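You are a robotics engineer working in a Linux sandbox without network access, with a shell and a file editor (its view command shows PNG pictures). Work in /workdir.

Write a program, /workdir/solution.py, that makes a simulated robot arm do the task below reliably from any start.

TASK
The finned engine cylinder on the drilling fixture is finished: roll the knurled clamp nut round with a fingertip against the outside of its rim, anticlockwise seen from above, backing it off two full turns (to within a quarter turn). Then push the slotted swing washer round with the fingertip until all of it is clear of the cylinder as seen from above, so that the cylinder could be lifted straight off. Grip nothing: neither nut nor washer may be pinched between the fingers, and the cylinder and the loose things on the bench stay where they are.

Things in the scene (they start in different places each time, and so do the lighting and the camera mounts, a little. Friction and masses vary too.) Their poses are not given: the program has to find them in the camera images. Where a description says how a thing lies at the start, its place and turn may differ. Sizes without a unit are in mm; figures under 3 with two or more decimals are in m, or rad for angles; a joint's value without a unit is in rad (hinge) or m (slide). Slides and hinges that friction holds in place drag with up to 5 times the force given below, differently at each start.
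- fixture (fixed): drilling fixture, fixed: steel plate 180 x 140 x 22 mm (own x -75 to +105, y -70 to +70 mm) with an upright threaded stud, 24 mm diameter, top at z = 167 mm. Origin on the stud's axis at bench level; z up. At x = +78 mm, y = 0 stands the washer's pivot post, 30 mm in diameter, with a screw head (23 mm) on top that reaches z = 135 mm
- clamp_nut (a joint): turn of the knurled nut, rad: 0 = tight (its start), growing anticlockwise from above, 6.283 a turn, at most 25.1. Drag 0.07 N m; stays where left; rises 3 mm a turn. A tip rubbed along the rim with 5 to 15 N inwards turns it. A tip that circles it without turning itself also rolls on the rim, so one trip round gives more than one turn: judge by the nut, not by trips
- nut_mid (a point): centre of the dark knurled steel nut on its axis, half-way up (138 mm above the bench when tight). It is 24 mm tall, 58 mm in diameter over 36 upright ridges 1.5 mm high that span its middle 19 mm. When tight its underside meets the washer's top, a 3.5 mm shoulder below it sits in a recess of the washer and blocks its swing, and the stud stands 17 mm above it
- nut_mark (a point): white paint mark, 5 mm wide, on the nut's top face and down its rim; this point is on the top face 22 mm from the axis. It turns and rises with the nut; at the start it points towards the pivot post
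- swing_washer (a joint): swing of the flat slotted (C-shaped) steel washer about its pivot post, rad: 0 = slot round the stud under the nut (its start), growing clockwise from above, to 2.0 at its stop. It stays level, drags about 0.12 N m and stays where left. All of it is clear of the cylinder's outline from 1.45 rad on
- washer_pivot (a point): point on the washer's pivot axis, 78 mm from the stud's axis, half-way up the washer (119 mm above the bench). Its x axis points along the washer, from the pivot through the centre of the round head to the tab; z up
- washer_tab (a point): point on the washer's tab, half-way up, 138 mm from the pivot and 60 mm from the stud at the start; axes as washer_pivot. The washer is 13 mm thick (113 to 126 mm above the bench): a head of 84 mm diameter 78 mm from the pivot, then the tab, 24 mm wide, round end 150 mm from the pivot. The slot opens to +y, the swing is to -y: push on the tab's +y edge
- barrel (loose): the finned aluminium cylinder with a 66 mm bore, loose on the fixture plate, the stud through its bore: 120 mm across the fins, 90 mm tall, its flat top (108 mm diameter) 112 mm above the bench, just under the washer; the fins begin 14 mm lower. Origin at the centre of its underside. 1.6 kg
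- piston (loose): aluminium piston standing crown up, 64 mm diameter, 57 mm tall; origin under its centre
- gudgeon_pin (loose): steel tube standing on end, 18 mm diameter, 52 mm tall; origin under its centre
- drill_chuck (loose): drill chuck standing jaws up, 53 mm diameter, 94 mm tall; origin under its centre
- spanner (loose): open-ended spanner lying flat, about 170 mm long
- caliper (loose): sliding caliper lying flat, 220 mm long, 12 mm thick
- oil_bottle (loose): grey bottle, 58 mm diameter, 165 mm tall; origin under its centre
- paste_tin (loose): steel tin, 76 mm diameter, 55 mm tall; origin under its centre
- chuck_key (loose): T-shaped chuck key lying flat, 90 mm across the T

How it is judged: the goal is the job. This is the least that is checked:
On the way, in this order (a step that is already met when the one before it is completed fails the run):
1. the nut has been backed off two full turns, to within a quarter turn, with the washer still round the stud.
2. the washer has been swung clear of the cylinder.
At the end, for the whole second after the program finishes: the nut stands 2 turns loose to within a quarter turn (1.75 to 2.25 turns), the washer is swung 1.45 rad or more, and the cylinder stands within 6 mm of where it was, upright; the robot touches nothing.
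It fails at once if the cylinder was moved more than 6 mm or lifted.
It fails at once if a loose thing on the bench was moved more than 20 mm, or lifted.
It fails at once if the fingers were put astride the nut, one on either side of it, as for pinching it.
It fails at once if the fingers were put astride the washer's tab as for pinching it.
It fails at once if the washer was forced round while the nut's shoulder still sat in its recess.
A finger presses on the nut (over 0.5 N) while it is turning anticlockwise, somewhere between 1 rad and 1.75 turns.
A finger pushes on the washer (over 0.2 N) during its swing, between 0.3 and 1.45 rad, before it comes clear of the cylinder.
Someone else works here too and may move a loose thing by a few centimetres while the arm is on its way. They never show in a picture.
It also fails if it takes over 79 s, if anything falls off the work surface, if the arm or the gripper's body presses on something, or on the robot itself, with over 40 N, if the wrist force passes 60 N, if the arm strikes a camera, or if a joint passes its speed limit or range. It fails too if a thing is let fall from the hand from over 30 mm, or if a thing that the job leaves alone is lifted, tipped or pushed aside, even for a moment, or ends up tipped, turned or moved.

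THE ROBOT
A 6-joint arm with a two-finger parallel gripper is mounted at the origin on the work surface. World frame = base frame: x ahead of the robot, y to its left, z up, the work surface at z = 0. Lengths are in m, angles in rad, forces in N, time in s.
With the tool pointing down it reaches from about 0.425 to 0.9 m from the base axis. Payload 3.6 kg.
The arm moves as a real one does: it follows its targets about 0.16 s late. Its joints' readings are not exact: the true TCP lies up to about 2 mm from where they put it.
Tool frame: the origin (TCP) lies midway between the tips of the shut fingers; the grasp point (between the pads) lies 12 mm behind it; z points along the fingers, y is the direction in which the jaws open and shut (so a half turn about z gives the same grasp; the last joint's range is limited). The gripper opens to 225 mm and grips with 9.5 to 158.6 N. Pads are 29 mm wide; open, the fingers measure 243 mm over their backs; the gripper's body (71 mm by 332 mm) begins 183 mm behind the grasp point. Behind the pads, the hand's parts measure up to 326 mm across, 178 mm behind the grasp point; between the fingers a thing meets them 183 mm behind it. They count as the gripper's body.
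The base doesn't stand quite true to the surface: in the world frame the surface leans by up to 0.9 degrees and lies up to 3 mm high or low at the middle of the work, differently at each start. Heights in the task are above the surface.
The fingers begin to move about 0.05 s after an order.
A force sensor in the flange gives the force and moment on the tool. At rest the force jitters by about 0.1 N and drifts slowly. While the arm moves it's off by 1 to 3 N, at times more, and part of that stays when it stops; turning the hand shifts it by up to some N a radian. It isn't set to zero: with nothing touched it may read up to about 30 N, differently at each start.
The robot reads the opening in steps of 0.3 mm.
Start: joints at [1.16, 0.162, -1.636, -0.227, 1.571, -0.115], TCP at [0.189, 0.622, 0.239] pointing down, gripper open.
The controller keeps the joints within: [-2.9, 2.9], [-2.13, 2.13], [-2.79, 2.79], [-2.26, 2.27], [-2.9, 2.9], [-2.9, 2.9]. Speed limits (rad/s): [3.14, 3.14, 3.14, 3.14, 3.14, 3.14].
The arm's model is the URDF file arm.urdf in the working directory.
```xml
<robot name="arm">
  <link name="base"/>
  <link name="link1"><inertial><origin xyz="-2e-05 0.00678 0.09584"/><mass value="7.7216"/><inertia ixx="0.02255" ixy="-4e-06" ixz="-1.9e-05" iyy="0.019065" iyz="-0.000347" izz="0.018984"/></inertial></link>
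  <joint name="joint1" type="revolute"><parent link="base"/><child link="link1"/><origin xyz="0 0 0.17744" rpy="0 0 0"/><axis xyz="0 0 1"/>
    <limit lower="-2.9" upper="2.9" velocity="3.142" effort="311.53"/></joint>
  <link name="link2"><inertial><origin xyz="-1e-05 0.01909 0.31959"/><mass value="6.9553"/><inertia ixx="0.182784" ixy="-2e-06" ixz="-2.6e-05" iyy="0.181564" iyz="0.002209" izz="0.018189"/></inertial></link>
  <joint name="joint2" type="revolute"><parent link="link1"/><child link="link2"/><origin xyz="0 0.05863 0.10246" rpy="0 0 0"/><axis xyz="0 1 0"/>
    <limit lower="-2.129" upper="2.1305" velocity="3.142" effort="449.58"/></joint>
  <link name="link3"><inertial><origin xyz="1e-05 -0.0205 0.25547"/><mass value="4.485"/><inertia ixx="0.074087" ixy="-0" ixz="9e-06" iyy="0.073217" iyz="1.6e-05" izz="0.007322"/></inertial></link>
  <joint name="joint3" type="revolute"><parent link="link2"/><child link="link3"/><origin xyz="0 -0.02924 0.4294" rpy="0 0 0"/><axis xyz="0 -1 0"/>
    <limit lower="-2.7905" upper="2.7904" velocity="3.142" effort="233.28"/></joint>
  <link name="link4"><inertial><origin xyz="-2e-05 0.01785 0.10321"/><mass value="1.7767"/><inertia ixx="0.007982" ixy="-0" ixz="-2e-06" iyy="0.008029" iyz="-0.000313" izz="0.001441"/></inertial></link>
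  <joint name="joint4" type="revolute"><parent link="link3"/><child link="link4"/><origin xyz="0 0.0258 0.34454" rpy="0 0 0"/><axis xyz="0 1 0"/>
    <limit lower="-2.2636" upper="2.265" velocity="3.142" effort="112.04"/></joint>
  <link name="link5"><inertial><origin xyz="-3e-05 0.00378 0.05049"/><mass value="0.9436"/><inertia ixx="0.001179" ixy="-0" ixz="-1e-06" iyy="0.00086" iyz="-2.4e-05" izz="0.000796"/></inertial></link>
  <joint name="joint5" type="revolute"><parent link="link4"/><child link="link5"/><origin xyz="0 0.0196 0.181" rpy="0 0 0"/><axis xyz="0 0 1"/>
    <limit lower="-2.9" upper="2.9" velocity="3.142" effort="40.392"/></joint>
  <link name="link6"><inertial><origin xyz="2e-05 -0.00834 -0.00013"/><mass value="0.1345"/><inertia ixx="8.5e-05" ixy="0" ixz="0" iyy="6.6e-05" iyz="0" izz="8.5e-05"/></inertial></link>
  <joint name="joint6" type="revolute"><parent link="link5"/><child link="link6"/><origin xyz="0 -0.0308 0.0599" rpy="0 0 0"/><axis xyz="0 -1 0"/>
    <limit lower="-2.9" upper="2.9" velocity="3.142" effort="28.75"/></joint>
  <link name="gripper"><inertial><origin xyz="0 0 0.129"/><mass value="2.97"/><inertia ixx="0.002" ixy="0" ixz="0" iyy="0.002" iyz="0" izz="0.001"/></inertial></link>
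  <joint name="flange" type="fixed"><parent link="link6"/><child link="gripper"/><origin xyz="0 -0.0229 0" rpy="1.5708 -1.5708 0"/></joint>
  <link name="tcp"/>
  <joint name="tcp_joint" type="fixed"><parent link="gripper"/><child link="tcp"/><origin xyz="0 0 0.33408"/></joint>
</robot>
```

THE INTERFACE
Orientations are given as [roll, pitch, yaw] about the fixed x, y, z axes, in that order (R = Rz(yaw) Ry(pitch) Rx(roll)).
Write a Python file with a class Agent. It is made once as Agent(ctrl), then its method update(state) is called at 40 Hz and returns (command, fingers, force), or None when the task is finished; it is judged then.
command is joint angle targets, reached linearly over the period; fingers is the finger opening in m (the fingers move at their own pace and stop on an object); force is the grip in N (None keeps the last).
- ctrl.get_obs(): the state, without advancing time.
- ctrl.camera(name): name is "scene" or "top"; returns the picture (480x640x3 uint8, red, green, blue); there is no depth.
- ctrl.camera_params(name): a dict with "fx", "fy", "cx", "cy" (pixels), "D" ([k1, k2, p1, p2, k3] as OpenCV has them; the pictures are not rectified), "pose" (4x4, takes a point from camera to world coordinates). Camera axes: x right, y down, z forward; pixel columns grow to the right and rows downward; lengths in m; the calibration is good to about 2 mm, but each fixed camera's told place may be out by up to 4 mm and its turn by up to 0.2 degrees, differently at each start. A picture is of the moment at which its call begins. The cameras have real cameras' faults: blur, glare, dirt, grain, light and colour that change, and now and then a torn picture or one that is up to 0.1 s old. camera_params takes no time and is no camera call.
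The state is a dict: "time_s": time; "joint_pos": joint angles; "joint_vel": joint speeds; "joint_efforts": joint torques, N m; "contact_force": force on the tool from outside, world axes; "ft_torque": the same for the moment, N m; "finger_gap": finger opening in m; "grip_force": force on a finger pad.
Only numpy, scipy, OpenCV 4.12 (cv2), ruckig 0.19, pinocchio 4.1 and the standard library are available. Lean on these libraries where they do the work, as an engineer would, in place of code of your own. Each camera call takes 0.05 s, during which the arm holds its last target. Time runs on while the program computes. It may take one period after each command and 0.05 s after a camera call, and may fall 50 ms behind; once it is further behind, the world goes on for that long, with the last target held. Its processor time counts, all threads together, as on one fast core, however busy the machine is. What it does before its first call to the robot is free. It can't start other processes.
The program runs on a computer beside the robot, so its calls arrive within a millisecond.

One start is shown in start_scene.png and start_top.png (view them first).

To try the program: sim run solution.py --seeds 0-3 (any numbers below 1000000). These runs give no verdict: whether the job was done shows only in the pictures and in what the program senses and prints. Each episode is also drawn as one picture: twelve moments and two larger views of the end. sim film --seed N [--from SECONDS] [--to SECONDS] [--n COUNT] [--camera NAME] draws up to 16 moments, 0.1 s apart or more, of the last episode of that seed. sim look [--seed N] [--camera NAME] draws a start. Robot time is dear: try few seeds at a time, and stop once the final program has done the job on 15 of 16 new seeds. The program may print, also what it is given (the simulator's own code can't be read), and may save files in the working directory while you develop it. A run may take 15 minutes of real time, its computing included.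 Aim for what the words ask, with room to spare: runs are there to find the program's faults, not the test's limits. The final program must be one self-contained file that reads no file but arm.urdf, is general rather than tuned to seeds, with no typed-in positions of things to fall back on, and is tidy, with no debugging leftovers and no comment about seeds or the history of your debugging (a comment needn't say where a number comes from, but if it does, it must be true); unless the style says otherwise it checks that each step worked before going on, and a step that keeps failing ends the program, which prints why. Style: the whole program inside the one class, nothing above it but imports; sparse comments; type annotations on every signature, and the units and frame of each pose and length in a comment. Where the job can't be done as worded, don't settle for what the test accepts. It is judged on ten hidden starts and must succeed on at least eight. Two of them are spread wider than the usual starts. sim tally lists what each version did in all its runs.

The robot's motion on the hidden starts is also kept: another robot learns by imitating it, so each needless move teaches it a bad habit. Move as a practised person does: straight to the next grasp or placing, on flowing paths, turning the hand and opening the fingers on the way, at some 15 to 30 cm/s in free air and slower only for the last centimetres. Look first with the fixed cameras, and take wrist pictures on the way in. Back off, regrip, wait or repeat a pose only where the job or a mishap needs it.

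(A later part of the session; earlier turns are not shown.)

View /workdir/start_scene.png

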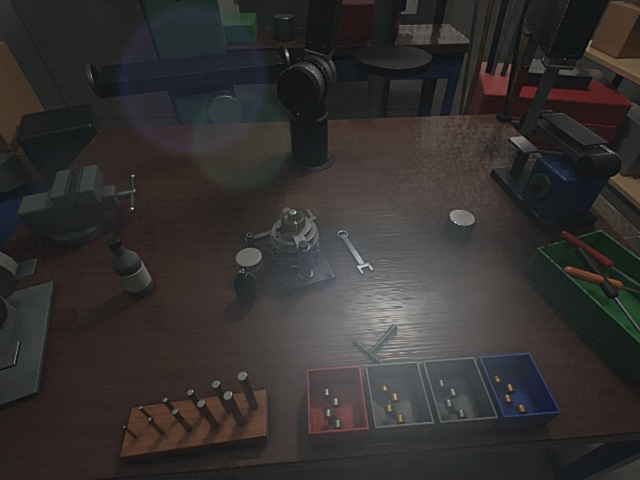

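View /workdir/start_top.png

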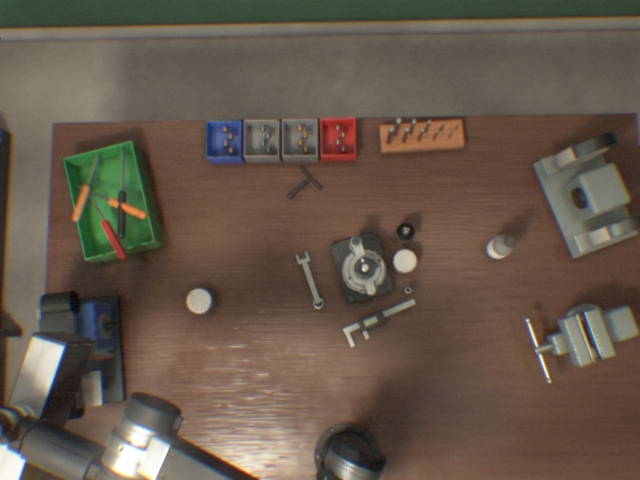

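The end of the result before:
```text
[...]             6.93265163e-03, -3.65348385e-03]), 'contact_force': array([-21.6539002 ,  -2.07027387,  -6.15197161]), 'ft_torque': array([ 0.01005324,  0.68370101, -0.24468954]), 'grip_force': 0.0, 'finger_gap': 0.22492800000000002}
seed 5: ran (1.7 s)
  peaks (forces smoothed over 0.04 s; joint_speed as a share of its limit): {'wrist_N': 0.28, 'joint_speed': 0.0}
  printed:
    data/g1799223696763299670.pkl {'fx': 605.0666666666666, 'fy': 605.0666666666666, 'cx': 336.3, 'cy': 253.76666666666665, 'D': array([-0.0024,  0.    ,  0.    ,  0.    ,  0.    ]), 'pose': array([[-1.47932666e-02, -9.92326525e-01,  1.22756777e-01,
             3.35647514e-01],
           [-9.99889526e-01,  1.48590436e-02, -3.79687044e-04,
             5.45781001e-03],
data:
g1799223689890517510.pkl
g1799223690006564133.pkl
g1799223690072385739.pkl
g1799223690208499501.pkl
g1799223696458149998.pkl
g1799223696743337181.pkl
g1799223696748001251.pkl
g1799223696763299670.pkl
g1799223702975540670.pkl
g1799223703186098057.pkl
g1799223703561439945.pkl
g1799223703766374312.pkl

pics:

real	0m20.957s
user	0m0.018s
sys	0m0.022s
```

```bash
cd /workdir; cat > v.py <<'E'
import pickle,glob,cv2,numpy as np
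D=[pickle.load(open(f,'rb')) for f in sorted(glob.glob('data/g*.pkl'))]
for n in('top','scene'):
    ims=[d[n][0][60:400,130:530,::-1] for d in D]
    cv2.imwrite(n+'.png',np.vstack([np.hstack(ims[i:i+4]) for i in range(0,12,4)]))
E
python3 v.py
```

View /workdir/top.png

View /workdir/scene.png

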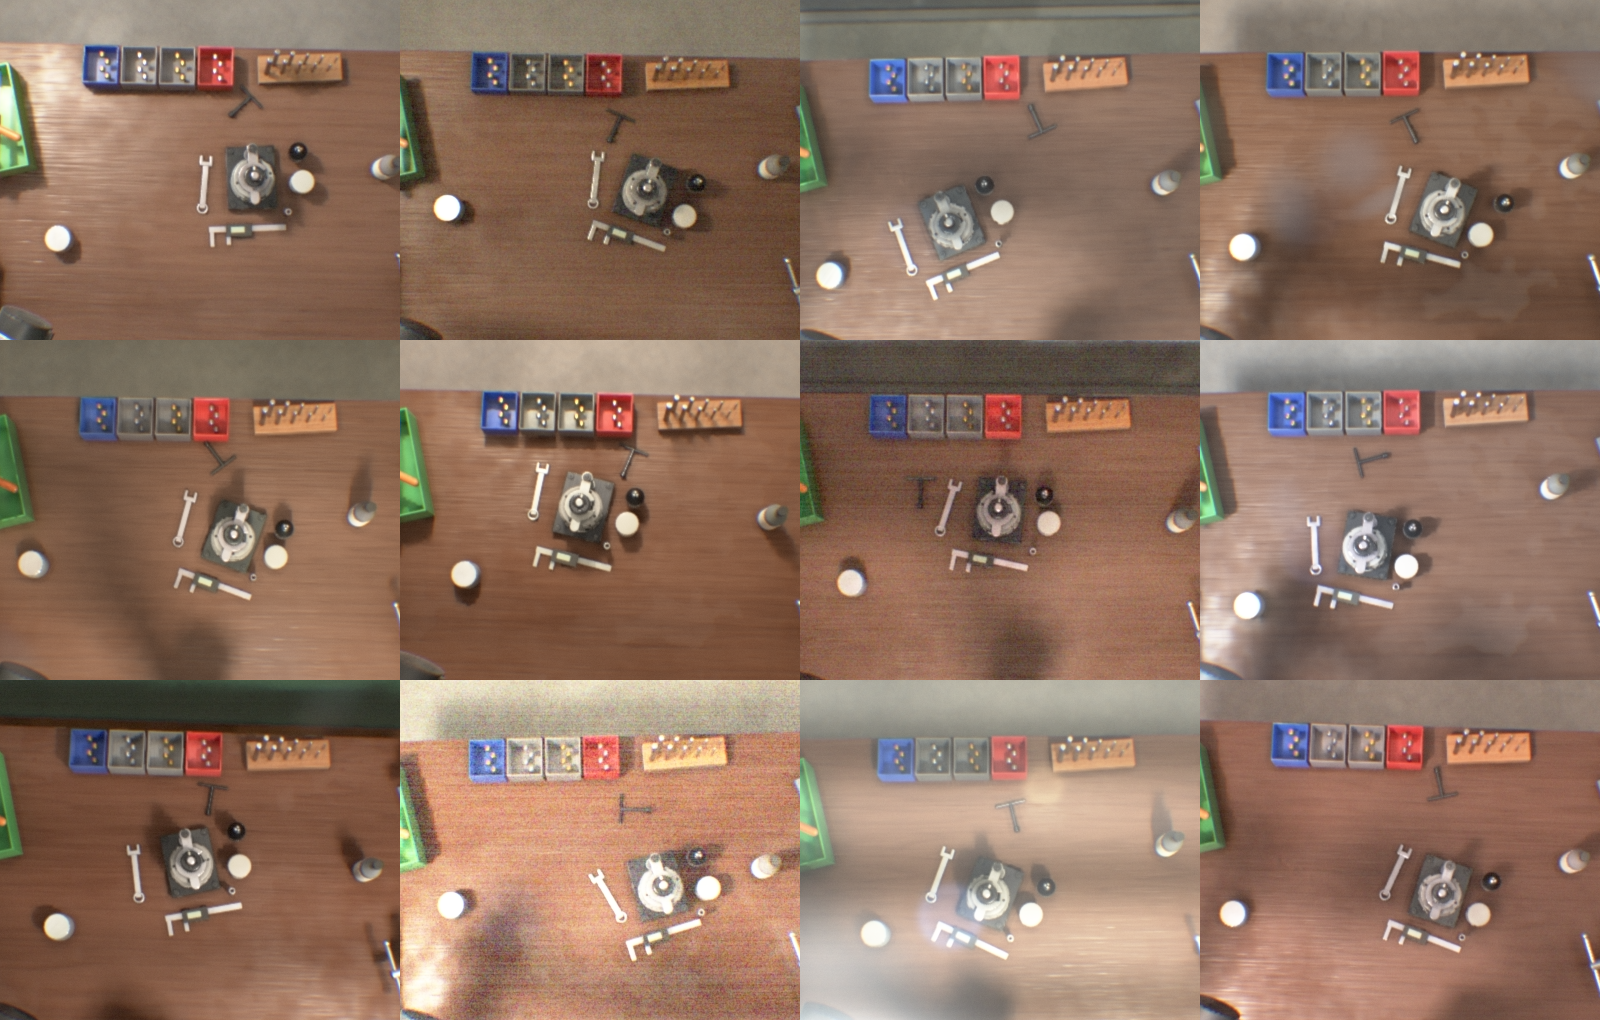

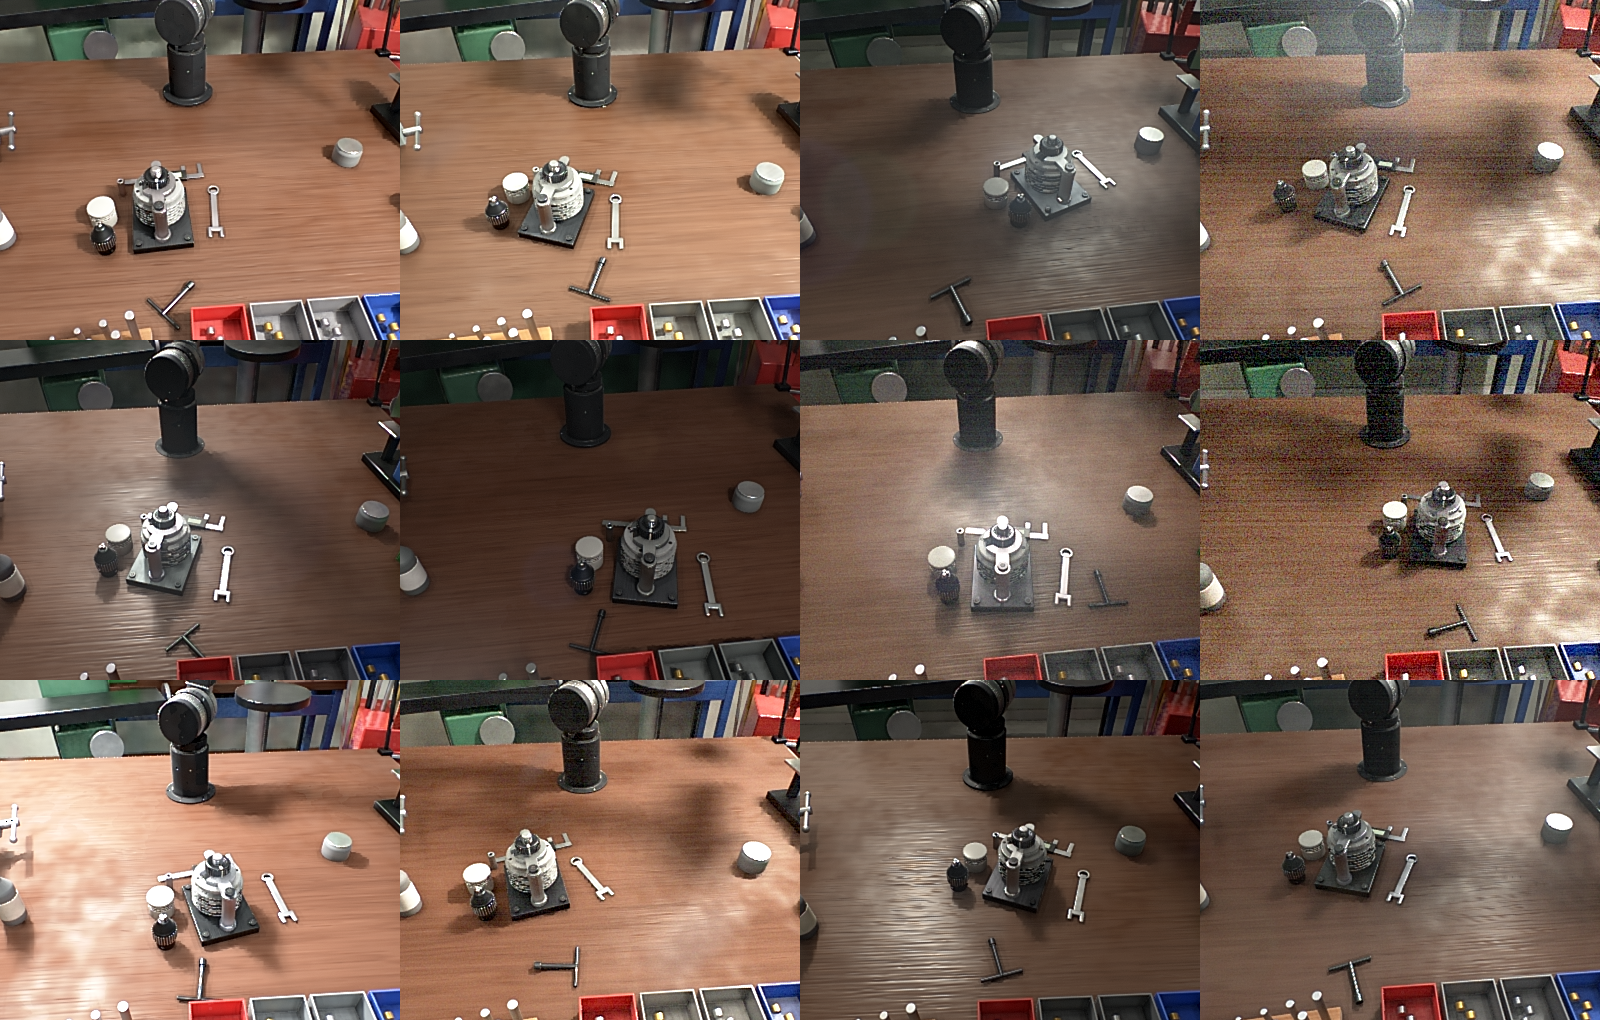

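```bash
cd /workdir; cat > loc.py <<'E'
import pickle,glob,cv2,numpy as np,time
from scipy.optimize import least_squares
def project(cam,P):
    T=np.linalg.inv(cam['pose']);p=P.reshape(-1,3)@T[:3,:3].T+T[:3,3]
    n=p[:,:2]/p[:,2:]; r2=(n*n).sum(1,keepdims=True);k=cam['D']
    n=n*(1+k[0]*r2+k[1]*r2**2+k[4]*r2**3)
    return (n*[cam['fx'],cam['fy']]+[cam['cx'],cam['cy']]).reshape(P.shape[:-1]+(2,))
def sample(img,cam,P):
    uv=project(cam,P).astype('float32');return cv2.remap(img,uv[...,0],uv[...,1],cv2.INTER_LINEAR,borderMode=cv2.BORDER_REPLICATE)
def template(x,y):
    r=np.hypot(x,y);t=np.zeros_like(r)
    t[(x>-.08)&(x<.095)&(abs(y)<.07)]=-1
    t[r<.058]=.7
    t[(x>-.07)&(x<.09)&(abs(y)<.013)]=1
    t[r<.042]=1;t[r<.029]=-.8;t[r<.011]=1
    return t
def coarse(img,cam):
    s=.003;xs=np.arange(.25,.95,s);ys=np.arange(-.5,.5,s)
    X,Y=np.meshgrid(xs,ys,indexing='ij');g=sample(img,cam,np.dstack([X,Y,X*0+.13]))
    g=g-cv2.GaussianBlur(g,(0,0),10)
    u=np.arange(-33,34)*s;U,V=np.meshgrid(u,u,indexing='ij');best=(-1,)
    for a in np.arange(-np.pi,np.pi,.15):
        t=template(U*np.cos(a)+V*np.sin(a),-U*np.sin(a)+V*np.cos(a)).astype('float32');t=cv2.GaussianBlur(t,(0,0),1);t-=cv2.GaussianBlur(t,(0,0),10)
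        m=cv2.matchTemplate(g,t,cv2.TM_CCOEFF_NORMED);_,v,_,(j,i)=cv2.minMaxLoc(m)
        if v>best[0]:
            cv2.circle(m,(j,i),15,0,-1);best=(v,xs[i+33],ys[j+33],a,m.max())
    return best
if __name__=='__main__':
    D=[pickle.load(open(f,'rb')) for f in sorted(glob.glob('data/g*.pkl'))]
    A=[];B=[]
    for d in D:
        top=np.mean(d['top'],0).astype('float32');t=time.process_time()
        b=coarse(top[...,1:].mean(2),d['top_p']);print(np.round(b,3),time.process_time()-t)
        for n,L,h in(('top',A,40),('scene',B,40)):
            u,v=project(d[n+'_p'],np.array([b[1],b[2],.12])).astype(int)
            c=np.mean(d[n],0)[v-h:v+h,u-h:u+h,::-1];c=np.clip(c*240/np.percentile(c,99),0,255).astype('uint8')
            L.append(cv2.resize(c,None,fx=5,fy=5,interpolation=cv2.INTER_CUBIC))
    for n,ims in(('top',A),('scene',B)):cv2.imwrite(n+'.png',np.vstack([np.hstack(ims[i:i+4]) for i in range(0,12,4)]))
    import pinocchio as pin
    m=pin.buildModelFromUrdf('arm.urdf');dd=m.createData();pin.framesForwardKinematics(m,dd,D[0]['obs']['joint_pos']);print(dd.oMf[m.getFrameId('tcp')])
E
python3 loc.py
```

View /workdir/top.png

View /workdir/scene.png

```text
[ 0.614  0.568 -0.095  0.158  0.29 ] 0.1402712800000001
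[ 0.548  0.556 -0.098 -0.292  0.3  ] 0.12890157000000002
[ 0.548  0.469  0.169 -2.842  0.286] 0.13994036999999993
[ 0.528  0.499 -0.095 -0.442  0.301] 0.13600060000000003
[ 0.605  0.541 -0.053 -0.292  0.328] 0.13472353000000004
[ 0.511  0.613  0.097 -0.142  0.285] 0.13452072999999998
[ 0.662  0.613  0.022 -0.142  0.272] 0.1318081299999998
[ 0.587  0.502  0.118 -0.142  0.283] 0.1283663599999998
[0.588 0.571 0.04  0.308 0.311] 0.13487690000000008
[ 0.577  0.511 -0.137  0.308  0.282] 0.13712893000000026
[ 0.559  0.484  0.076 -0.442  0.267] 0.13552644000000003
[ 0.537  0.472 -0.095 -0.292  0.289] 0.13623229000000014
  R =
    0.291453     0.956585  -0.00035406
    0.956585    -0.291453 -0.000866071
-0.000931663 -8.62694e-05           -1
  p = 0.189348 0.621514 0.238021
```

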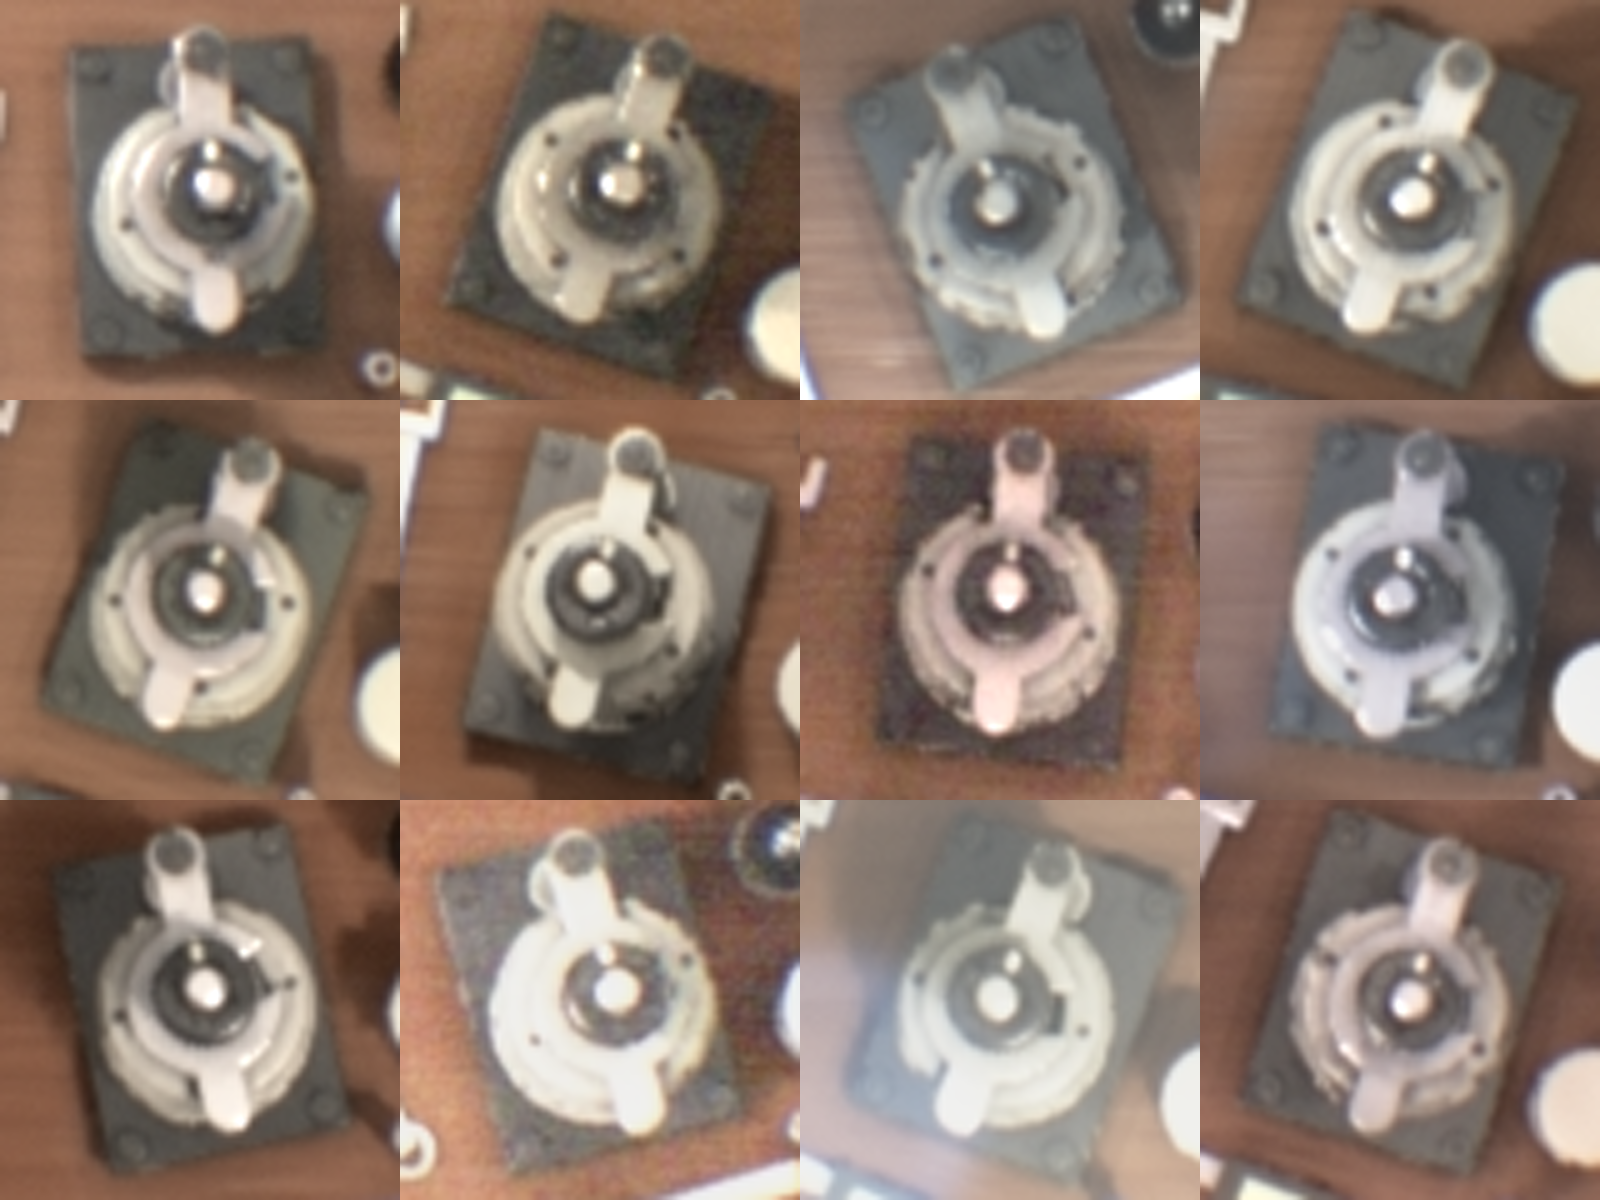

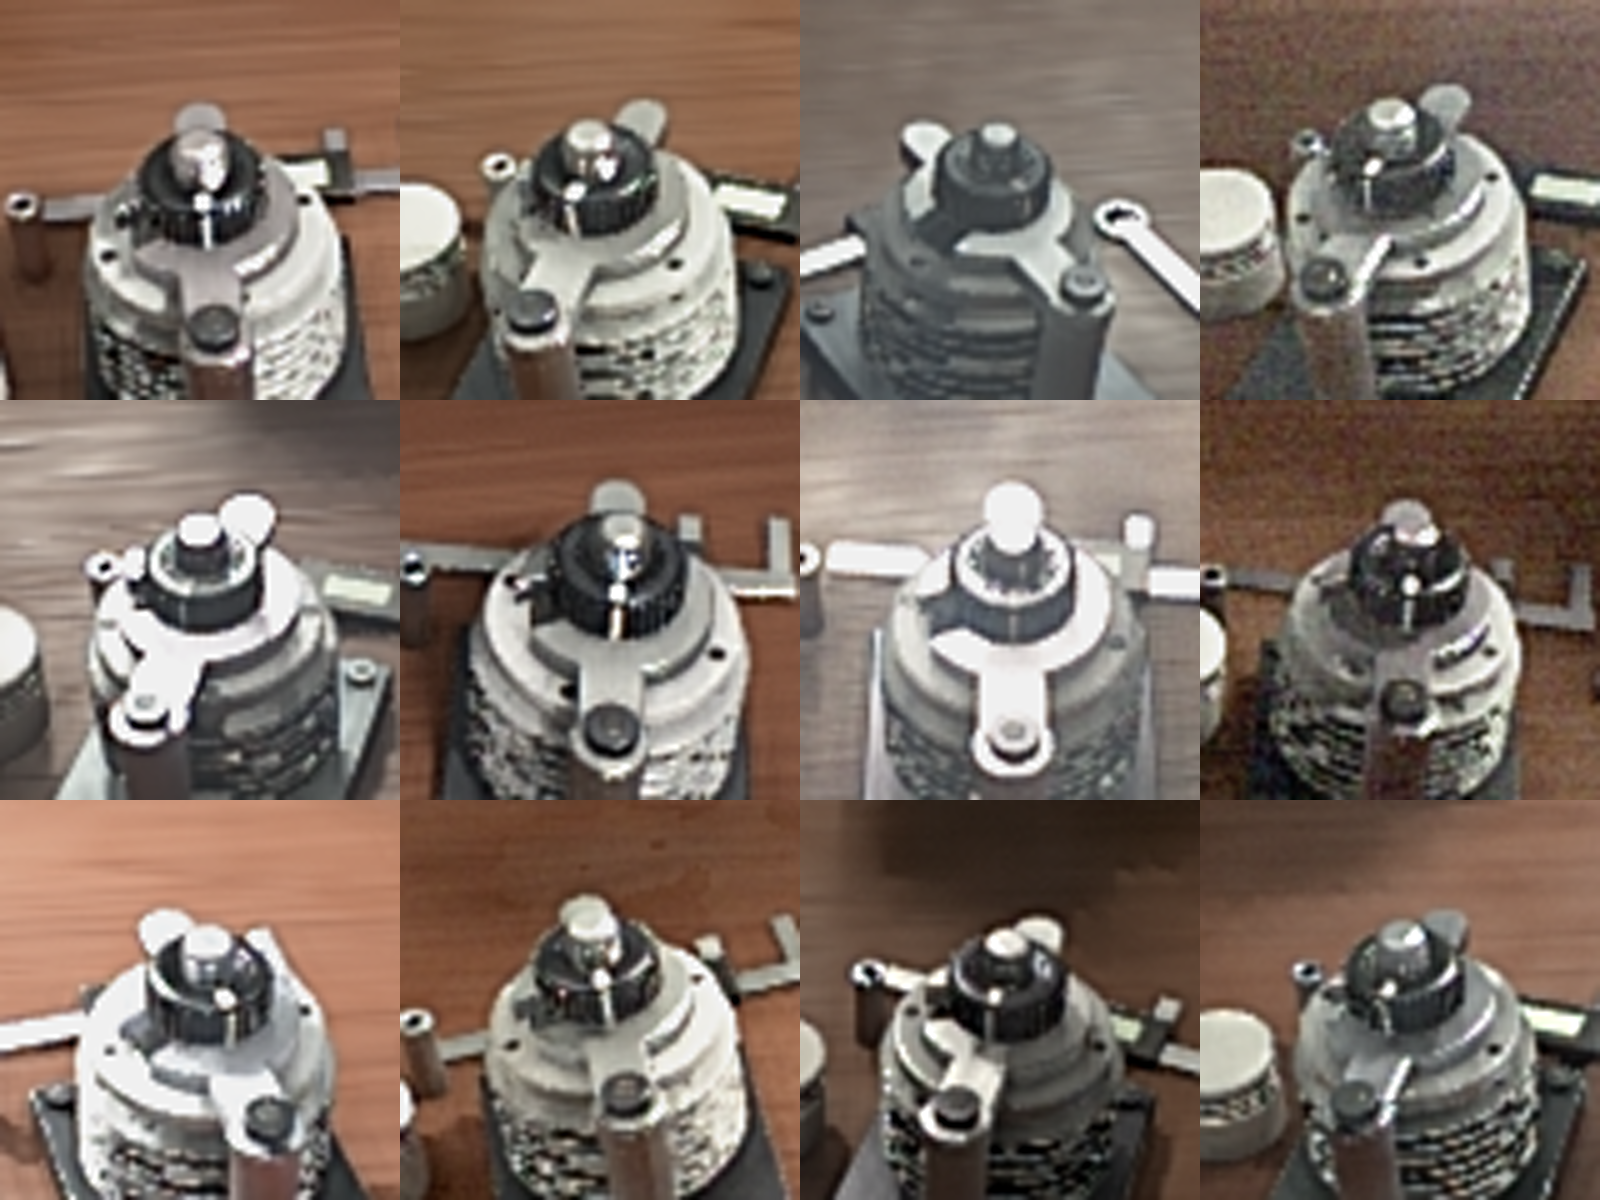

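```bash
cd /workdir; cat > fit.py <<'E'
from loc import *
def rays(cam,centre,h):
    u,v=np.round(project(cam,centre)).astype(int)
    U,V=np.meshgrid(np.arange(u-h,u+h+1),np.arange(v-h,v+h+1))
    K=np.array([[cam['fx'],0,cam['cx']],[0,cam['fy'],cam['cy']],[0,0,1]])
    n=cv2.undistortPoints(np.c_[U.ravel(),V.ravel()].astype(float)[:,None],K,cam['D'])[:,0]
    d=np.c_[n,np.ones(len(n))]@cam['pose'][:3,:3].T
    return U.ravel(),V.ravel(),(d[:,0]+1j*d[:,1])/d[:,2]
def layers(cam,slope,p):
    o=cam['pose'][:3,3];rot=np.exp(-1j*p[2])
    a=(o[0]+1j*o[1]-slope*o[2]-p[0]-1j*p[1])*rot*1000;b=slope*rot
    at=lambda z:a+b*z
    def cyl(x,r,z0,z1):
        z=np.clip(((x-a)*b.conj()).real/abs(b)**2,z0,z1);return abs(at(z)-x)-r
    def bar(w,x0,x1,r):return abs(w-np.clip(w.real,x0,x1))-r
    w=at(22);plate=np.maximum(abs(w.real-15)-90,abs(w.imag)-70)
    w=at(124);washer=np.minimum.reduce([abs(w)-42,bar(w,-60,0,12),bar(w,0,78,14)])
    washer=np.maximum(washer,-np.maximum(abs(w.real)-14,w.imag))
    S=[plate,cyl(0,60,30,98),cyl(0,54,112,112),cyl(78,15,22,113),washer,cyl(78,11.5,126,135),cyl(0,29,126,150),cyl(0,29,150,150),cyl(0,12,150,167),cyl(0,11,167,167)]
    out=[];free=1
    for s in S[::-1]:
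        c=.5-.5*np.tanh(s/2.5);out.append(c*free);free=free*(1-c)
    return np.array(out+[free]).T
def fit(img,cam,p0,h=45,rad=.125):
    U,V,slope=rays(cam,np.array([p0[0],p0[1],.1]),h)
    L=layers(cam,slope,p0);m=cv2.dilate((L[:,-1]<.5).reshape(2*h+1,-1).astype('uint8'),np.ones((9,9))).ravel()>0
    U,V,slope=U[m],V[m],slope[m];I=img[V,U];I=(I-I.mean(0))/I.std()
    G=np.c_[U-U.mean(),V-V.mean()]/h
    def res(p):
        A=np.c_[layers(cam,slope,p),G];return (A@np.linalg.solve(A.T@A+1e-3*np.eye(A.shape[1]),A.T@I)-I).ravel()
    r=least_squares(res,p0,x_scale=[.003,.003,.05],loss='soft_l1',f_scale=.3,max_nfev=15,ftol=1e-4)
    vis=np.zeros((480,640,3));vis[V,U]=(r.fun.reshape(-1,3)+I)*50+128
    return r.x,np.mean(r.fun**2),vis
if __name__=='__main__':
    D=[pickle.load(open(f,'rb')) for f in sorted(glob.glob('data/g*.pkl'))];A=[]
    for d in D:
        top=np.mean(d['top'],0).astype('float32');sc=np.mean(d['scene'],0).astype('float32')
        b=coarse(top[...,1:].mean(2),d['top_p']);t=time.process_time()
        R=[fit(top,d['top_p'],np.array([b[1],b[2],b[3]+k])) for k in(0,np.pi)]
        p,c,vis=min(R,key=lambda r:r[1]);t1=time.process_time()
        q,c2,vis2=fit(sc,d['scene_p'],p,60)
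        print(p.round(4),np.round([r[1] for r in R],3),((q-p)*1000).round(1),round(c2,3),round(t1-t,2))
        row=[]
        for n,im,vv in(('top',top,vis),('scene',sc,vis2)):
            u,v=project(d[n+'_p'],np.array([p[0],p[1],.1])).astype(int)
            row+=[x[v-50:v+50,u-50:u+50,::-1] for x in(im,vv)]
        A.append(np.hstack(row))
    cv2.imwrite('z.png',cv2.resize(np.vstack([np.hstack(A[i:i+2]) for i in range(0,12,2)]),None,fx=2,fy=2))
    import pinocchio as pin
    m=pin.buildModelFromUrdf('arm.urdf');dd=m.createData();f=m.getFrameId('tcp');q=D[0]['obs']['joint_pos'].copy()
    for r in(.6,.5,.45,.42,.4,.38,.35,.32):
        T=pin.SE3(np.diag([1.,-1,-1]),np.array([r,0,.12]))
        for i in range(100):
            J=pin.computeFrameJacobian(m,dd,q,f);pin.framesForwardKinematics(m,dd,q);q+=.3*np.linalg.solve(J,pin.log6(dd.oMf[f].actInv(T)).vector)
        print(r,q.round(2))
E
OMP_NUM_THREADS=1 python3 fit.py
```

View /workdir/z.png

```text
[ 0.5712 -0.0975  0.0696] [0.191 0.269] [ -0.    3.  -57.6] 0.476 0.06
[ 0.5604 -0.1021 -0.3301] [0.183 0.321] [-3.7  0.8  5.6] 0.437 0.05
[0.4656 0.1693 0.3498] [0.349 0.174] [ 5.4 -8.  -2.8] 0.418 0.05
[ 0.4989 -0.0949 -0.3927] [0.106 0.206] [-10.6  -3.6  10.4] 0.558 0.05
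[ 0.5427 -0.052  -0.3316] [0.153 0.236] [-3.4  0.9  2.8] 0.355 0.05
[ 0.6159  0.098  -0.2178] [0.208 0.244] [ -4.7   3.7 -18.8] 0.503 0.05
[ 0.6149  0.0211 -0.0941] [0.109 0.195] [0.4 3.2 0.4] 0.335 0.05
[ 0.502   0.1201 -0.1839] [0.166 0.251] [ 1.3 -3.  17.1] 0.474 0.05
[0.5727 0.0396 0.2369] [0.129 0.208] [8.  1.1 4.1] 0.454 0.07
[ 0.5135 -0.1383  0.2205] [0.099 0.277] [ -6.5  -0.6 -22.3] 0.407 0.05
[ 0.4838  0.0763 -0.3799] [0.21  0.296] [ 8.1 -1.1  0.4] 0.519 0.05
[ 0.4729 -0.0946 -0.2806] [0.134 0.314] [ 3.4  2.2 -1.7] 0.523 0.05
0.6 [-0.12  0.17 -2.01 -0.6   1.57 -0.12]
0.5 [-0.15 -0.06 -2.25 -0.62  1.57 -0.15]
0.45 [-0.17 -0.19 -2.36 -0.6   1.57 -0.17]
0.42 [-0.18 -0.28 -2.42 -0.57  1.57 -0.18]
0.4 [-0.19 -0.34 -2.45 -0.54  1.57 -0.19]
0.38 [-0.2  -0.41 -2.48 -0.5   1.57 -0.2 ]
0.35 [-0.22 -0.51 -2.52 -0.44  1.57 -0.22]
0.32 [-0.24 -0.63 -2.55 -0.35  1.57 -0.24]
[ WARN:0@2.204] global loadsave.cpp:1063 imwrite_ Unsupported depth image for selected encoder is fallbacked to CV_8U.
```

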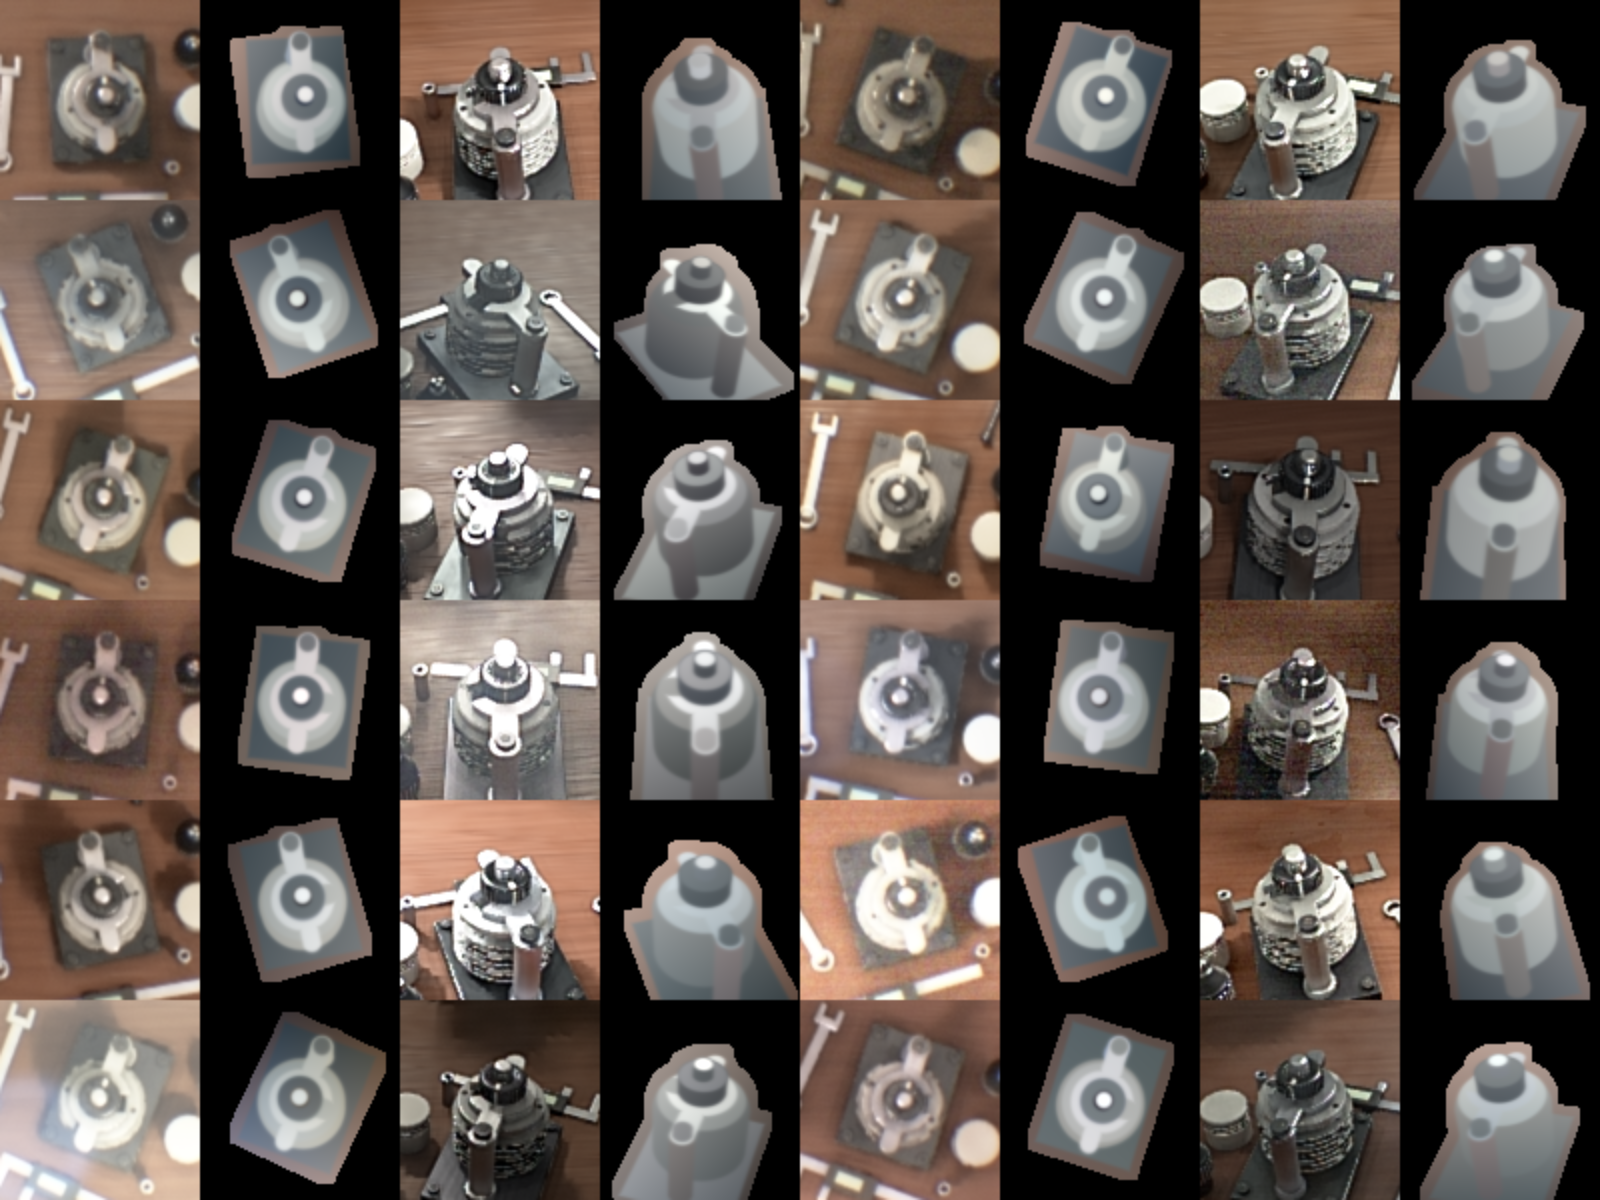

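```bash
cd /workdir; python3 - <<'E'
loc=open('loc.py').read().split("if __name__")[0]; fit=open('fit.py').read().split("if __name__")[0].replace('from loc import *','')
open('base.py','w').write(loc+fit+'''
import pinocchio as pin
class Base:
    def __init__(s,c):
        s.c=c;s.m=pin.buildModelFromUrdf('arm.urdf');s.d=s.m.createData();s.f=s.m.getFrameId('tcp');s.g=s.run();s.log=[];s.pics=[];s.ph=0;s.q=None
    def fk(s,q):
        pin.framesForwardKinematics(s.m,s.d,q);return s.d.oMf[s.f].copy()
    def cmd(s,p,yaw):
        T=pin.SE3(pin.rpy.rpyToMatrix(np.pi,0,yaw),np.array(p));s.pc=np.array(p)
        for i in range(3):
            s.q=s.q+np.linalg.solve(pin.computeFrameJacobian(s.m,s.d,s.q,s.f),pin.log6(s.fk(s.q).actInv(T)).vector)
        return s.q,0.,60.
    def update(s,st):
        s.st=st;s.p=s.fk(st['joint_pos']).translation;s.F=st['contact_force']
        if s.q is None:s.q=st['joint_pos'].copy();s.pc=s.p
        r=next(s.g,None)
        s.log.append(np.r_[st['time_s'],s.ph,s.pc,s.p,s.F,st['ft_torque'],st['finger_gap']])
        if r is None:
            n='data/e%d.pkl'%time.time_ns();pickle.dump((np.array(s.log),s.pics,s.fx,s.c.camera_params('scene')),open(n,'wb'));print(n)
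        return r
    def move(s,p,T):
        a=s.pc.copy();n=int(T*40)
        for i in range(1,n+1):
            u=i/n;yield s.cmd(a+(p-a)*(3*u*u-2*u**3),s.yaw)
    def begin(s):
        top=np.mean([s.c.camera('top') for _ in range(2)],0).astype('float32');sc=s.c.camera('scene').astype('float32');cam=s.c.camera_params('top')
        b=coarse(top[...,1:].mean(2),cam)
        p=min([fit(top,cam,np.array([b[1],b[2],b[3]+k])) for k in(0,np.pi)],key=lambda r:r[1])[0]
        q=fit(sc,s.c.camera_params('scene'),p,60)[0];print(p,q);s.fx=(p,q)
        s.C=(p[:2]+q[:2])/2;s.yaw=p[2];s.ex=np.array([np.cos(s.yaw),np.sin(s.yaw),0]);s.ey=np.array([-s.ex[1],s.ex[0],0])
        g=np.r_[s.C,.145]-.06*s.ex;a=s.p.copy();y0=1.275
        for i in range(1,141):
            u=i/140;w=3*u*u-2*u**3;r=np.hypot(*a[:2])*(1-w)+np.hypot(*g[:2])*w;th=np.arctan2(a[1],a[0])*(1-w)+np.arctan2(g[1],g[0])*w
            yield s.cmd([r*np.cos(th),r*np.sin(th),a[2]+(g[2]-a[2])*w**8],y0*(1-w)+s.yaw*w)
        yield from s.move(s.pc,.4);s.ph=1;s.F0=s.F.copy()
        while s.F[2]-s.F0[2]<3 and s.pc[2]>.11:yield s.cmd(s.pc-[0,0,.015/40],s.yaw)
        s.z0=s.p[2];print('touch',s.p,s.pc);s.ph=2
        yield from s.move(np.r_[s.pc[:2],s.z0+.008],.4)
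''')
E
cat base.py > e1.py; cat >> e1.py <<'E'
class Agent(Base):
    def run(s):
        yield from s.begin()
        yield from s.move(s.pc,.5);s.F0=s.F.copy();s.ph=3
        s.pics.append((0,s.c.camera('scene'),s.c.camera('top')))
        while -(s.F-s.F0)@s.ex<14 and np.linalg.norm(s.pc[:2]-s.C)>.025:yield s.cmd(s.pc+s.ex*.006/40,s.yaw)
        s.ph=4;yield from s.move(s.pc,.7);print(s.p,s.pc,s.F-s.F0)
        s.ph=5;yield from s.move(s.pc-s.ex*.01,.4)
        c=np.r_[s.C,s.pc[2]]
        yield from s.move(c-s.ex*.055+s.ey*.05,.6);yield from s.move(c+s.ey*.05,.6)
        yield from s.move(s.pc,.5);s.F0=s.F.copy();s.ph=6
        s.pics.append((0,s.c.camera('scene'),s.c.camera('top')))
        while (s.F-s.F0)@s.ey<14 and np.linalg.norm(s.pc[:2]-s.C)>.02:yield s.cmd(s.pc-s.ey*.006/40,s.yaw)
        s.ph=7;yield from s.move(s.pc,.7);print(s.p,s.pc,s.F-s.F0)
        s.ph=8;yield from s.move(s.pc-s.ex*.012,1.5);yield from s.move(s.pc+s.ey*.01,.4);yield from s.move(s.pc,.4)
        s.pics.append((0,s.c.camera('scene'),s.c.camera('top')))
E
sim run e1.py --seeds 0; ls pics
```

```text
seed 0: stopped at 5.63 s: the force at the wrist passed 60 N (5.63 s, 0.13 s of it while the program computed)
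  peaks (forces smoothed over 0.04 s; joint_speed as a share of its limit): {'wrist_N': 62.07, 'joint_speed': 0.2}
  printed:
    [ 0.49891002 -0.09493759 -0.39261967] [ 0.48830493 -0.09864264 -0.38128175]
    touch [ 0.43825975 -0.07385889  0.12711473] [ 0.43817288 -0.07383351  0.12475   ]
seed 0 drawn, picture: /workdir/pics/film_13_0.png
1 run
film_13_0.png
```

View /workdir/pics/film_13_0.png

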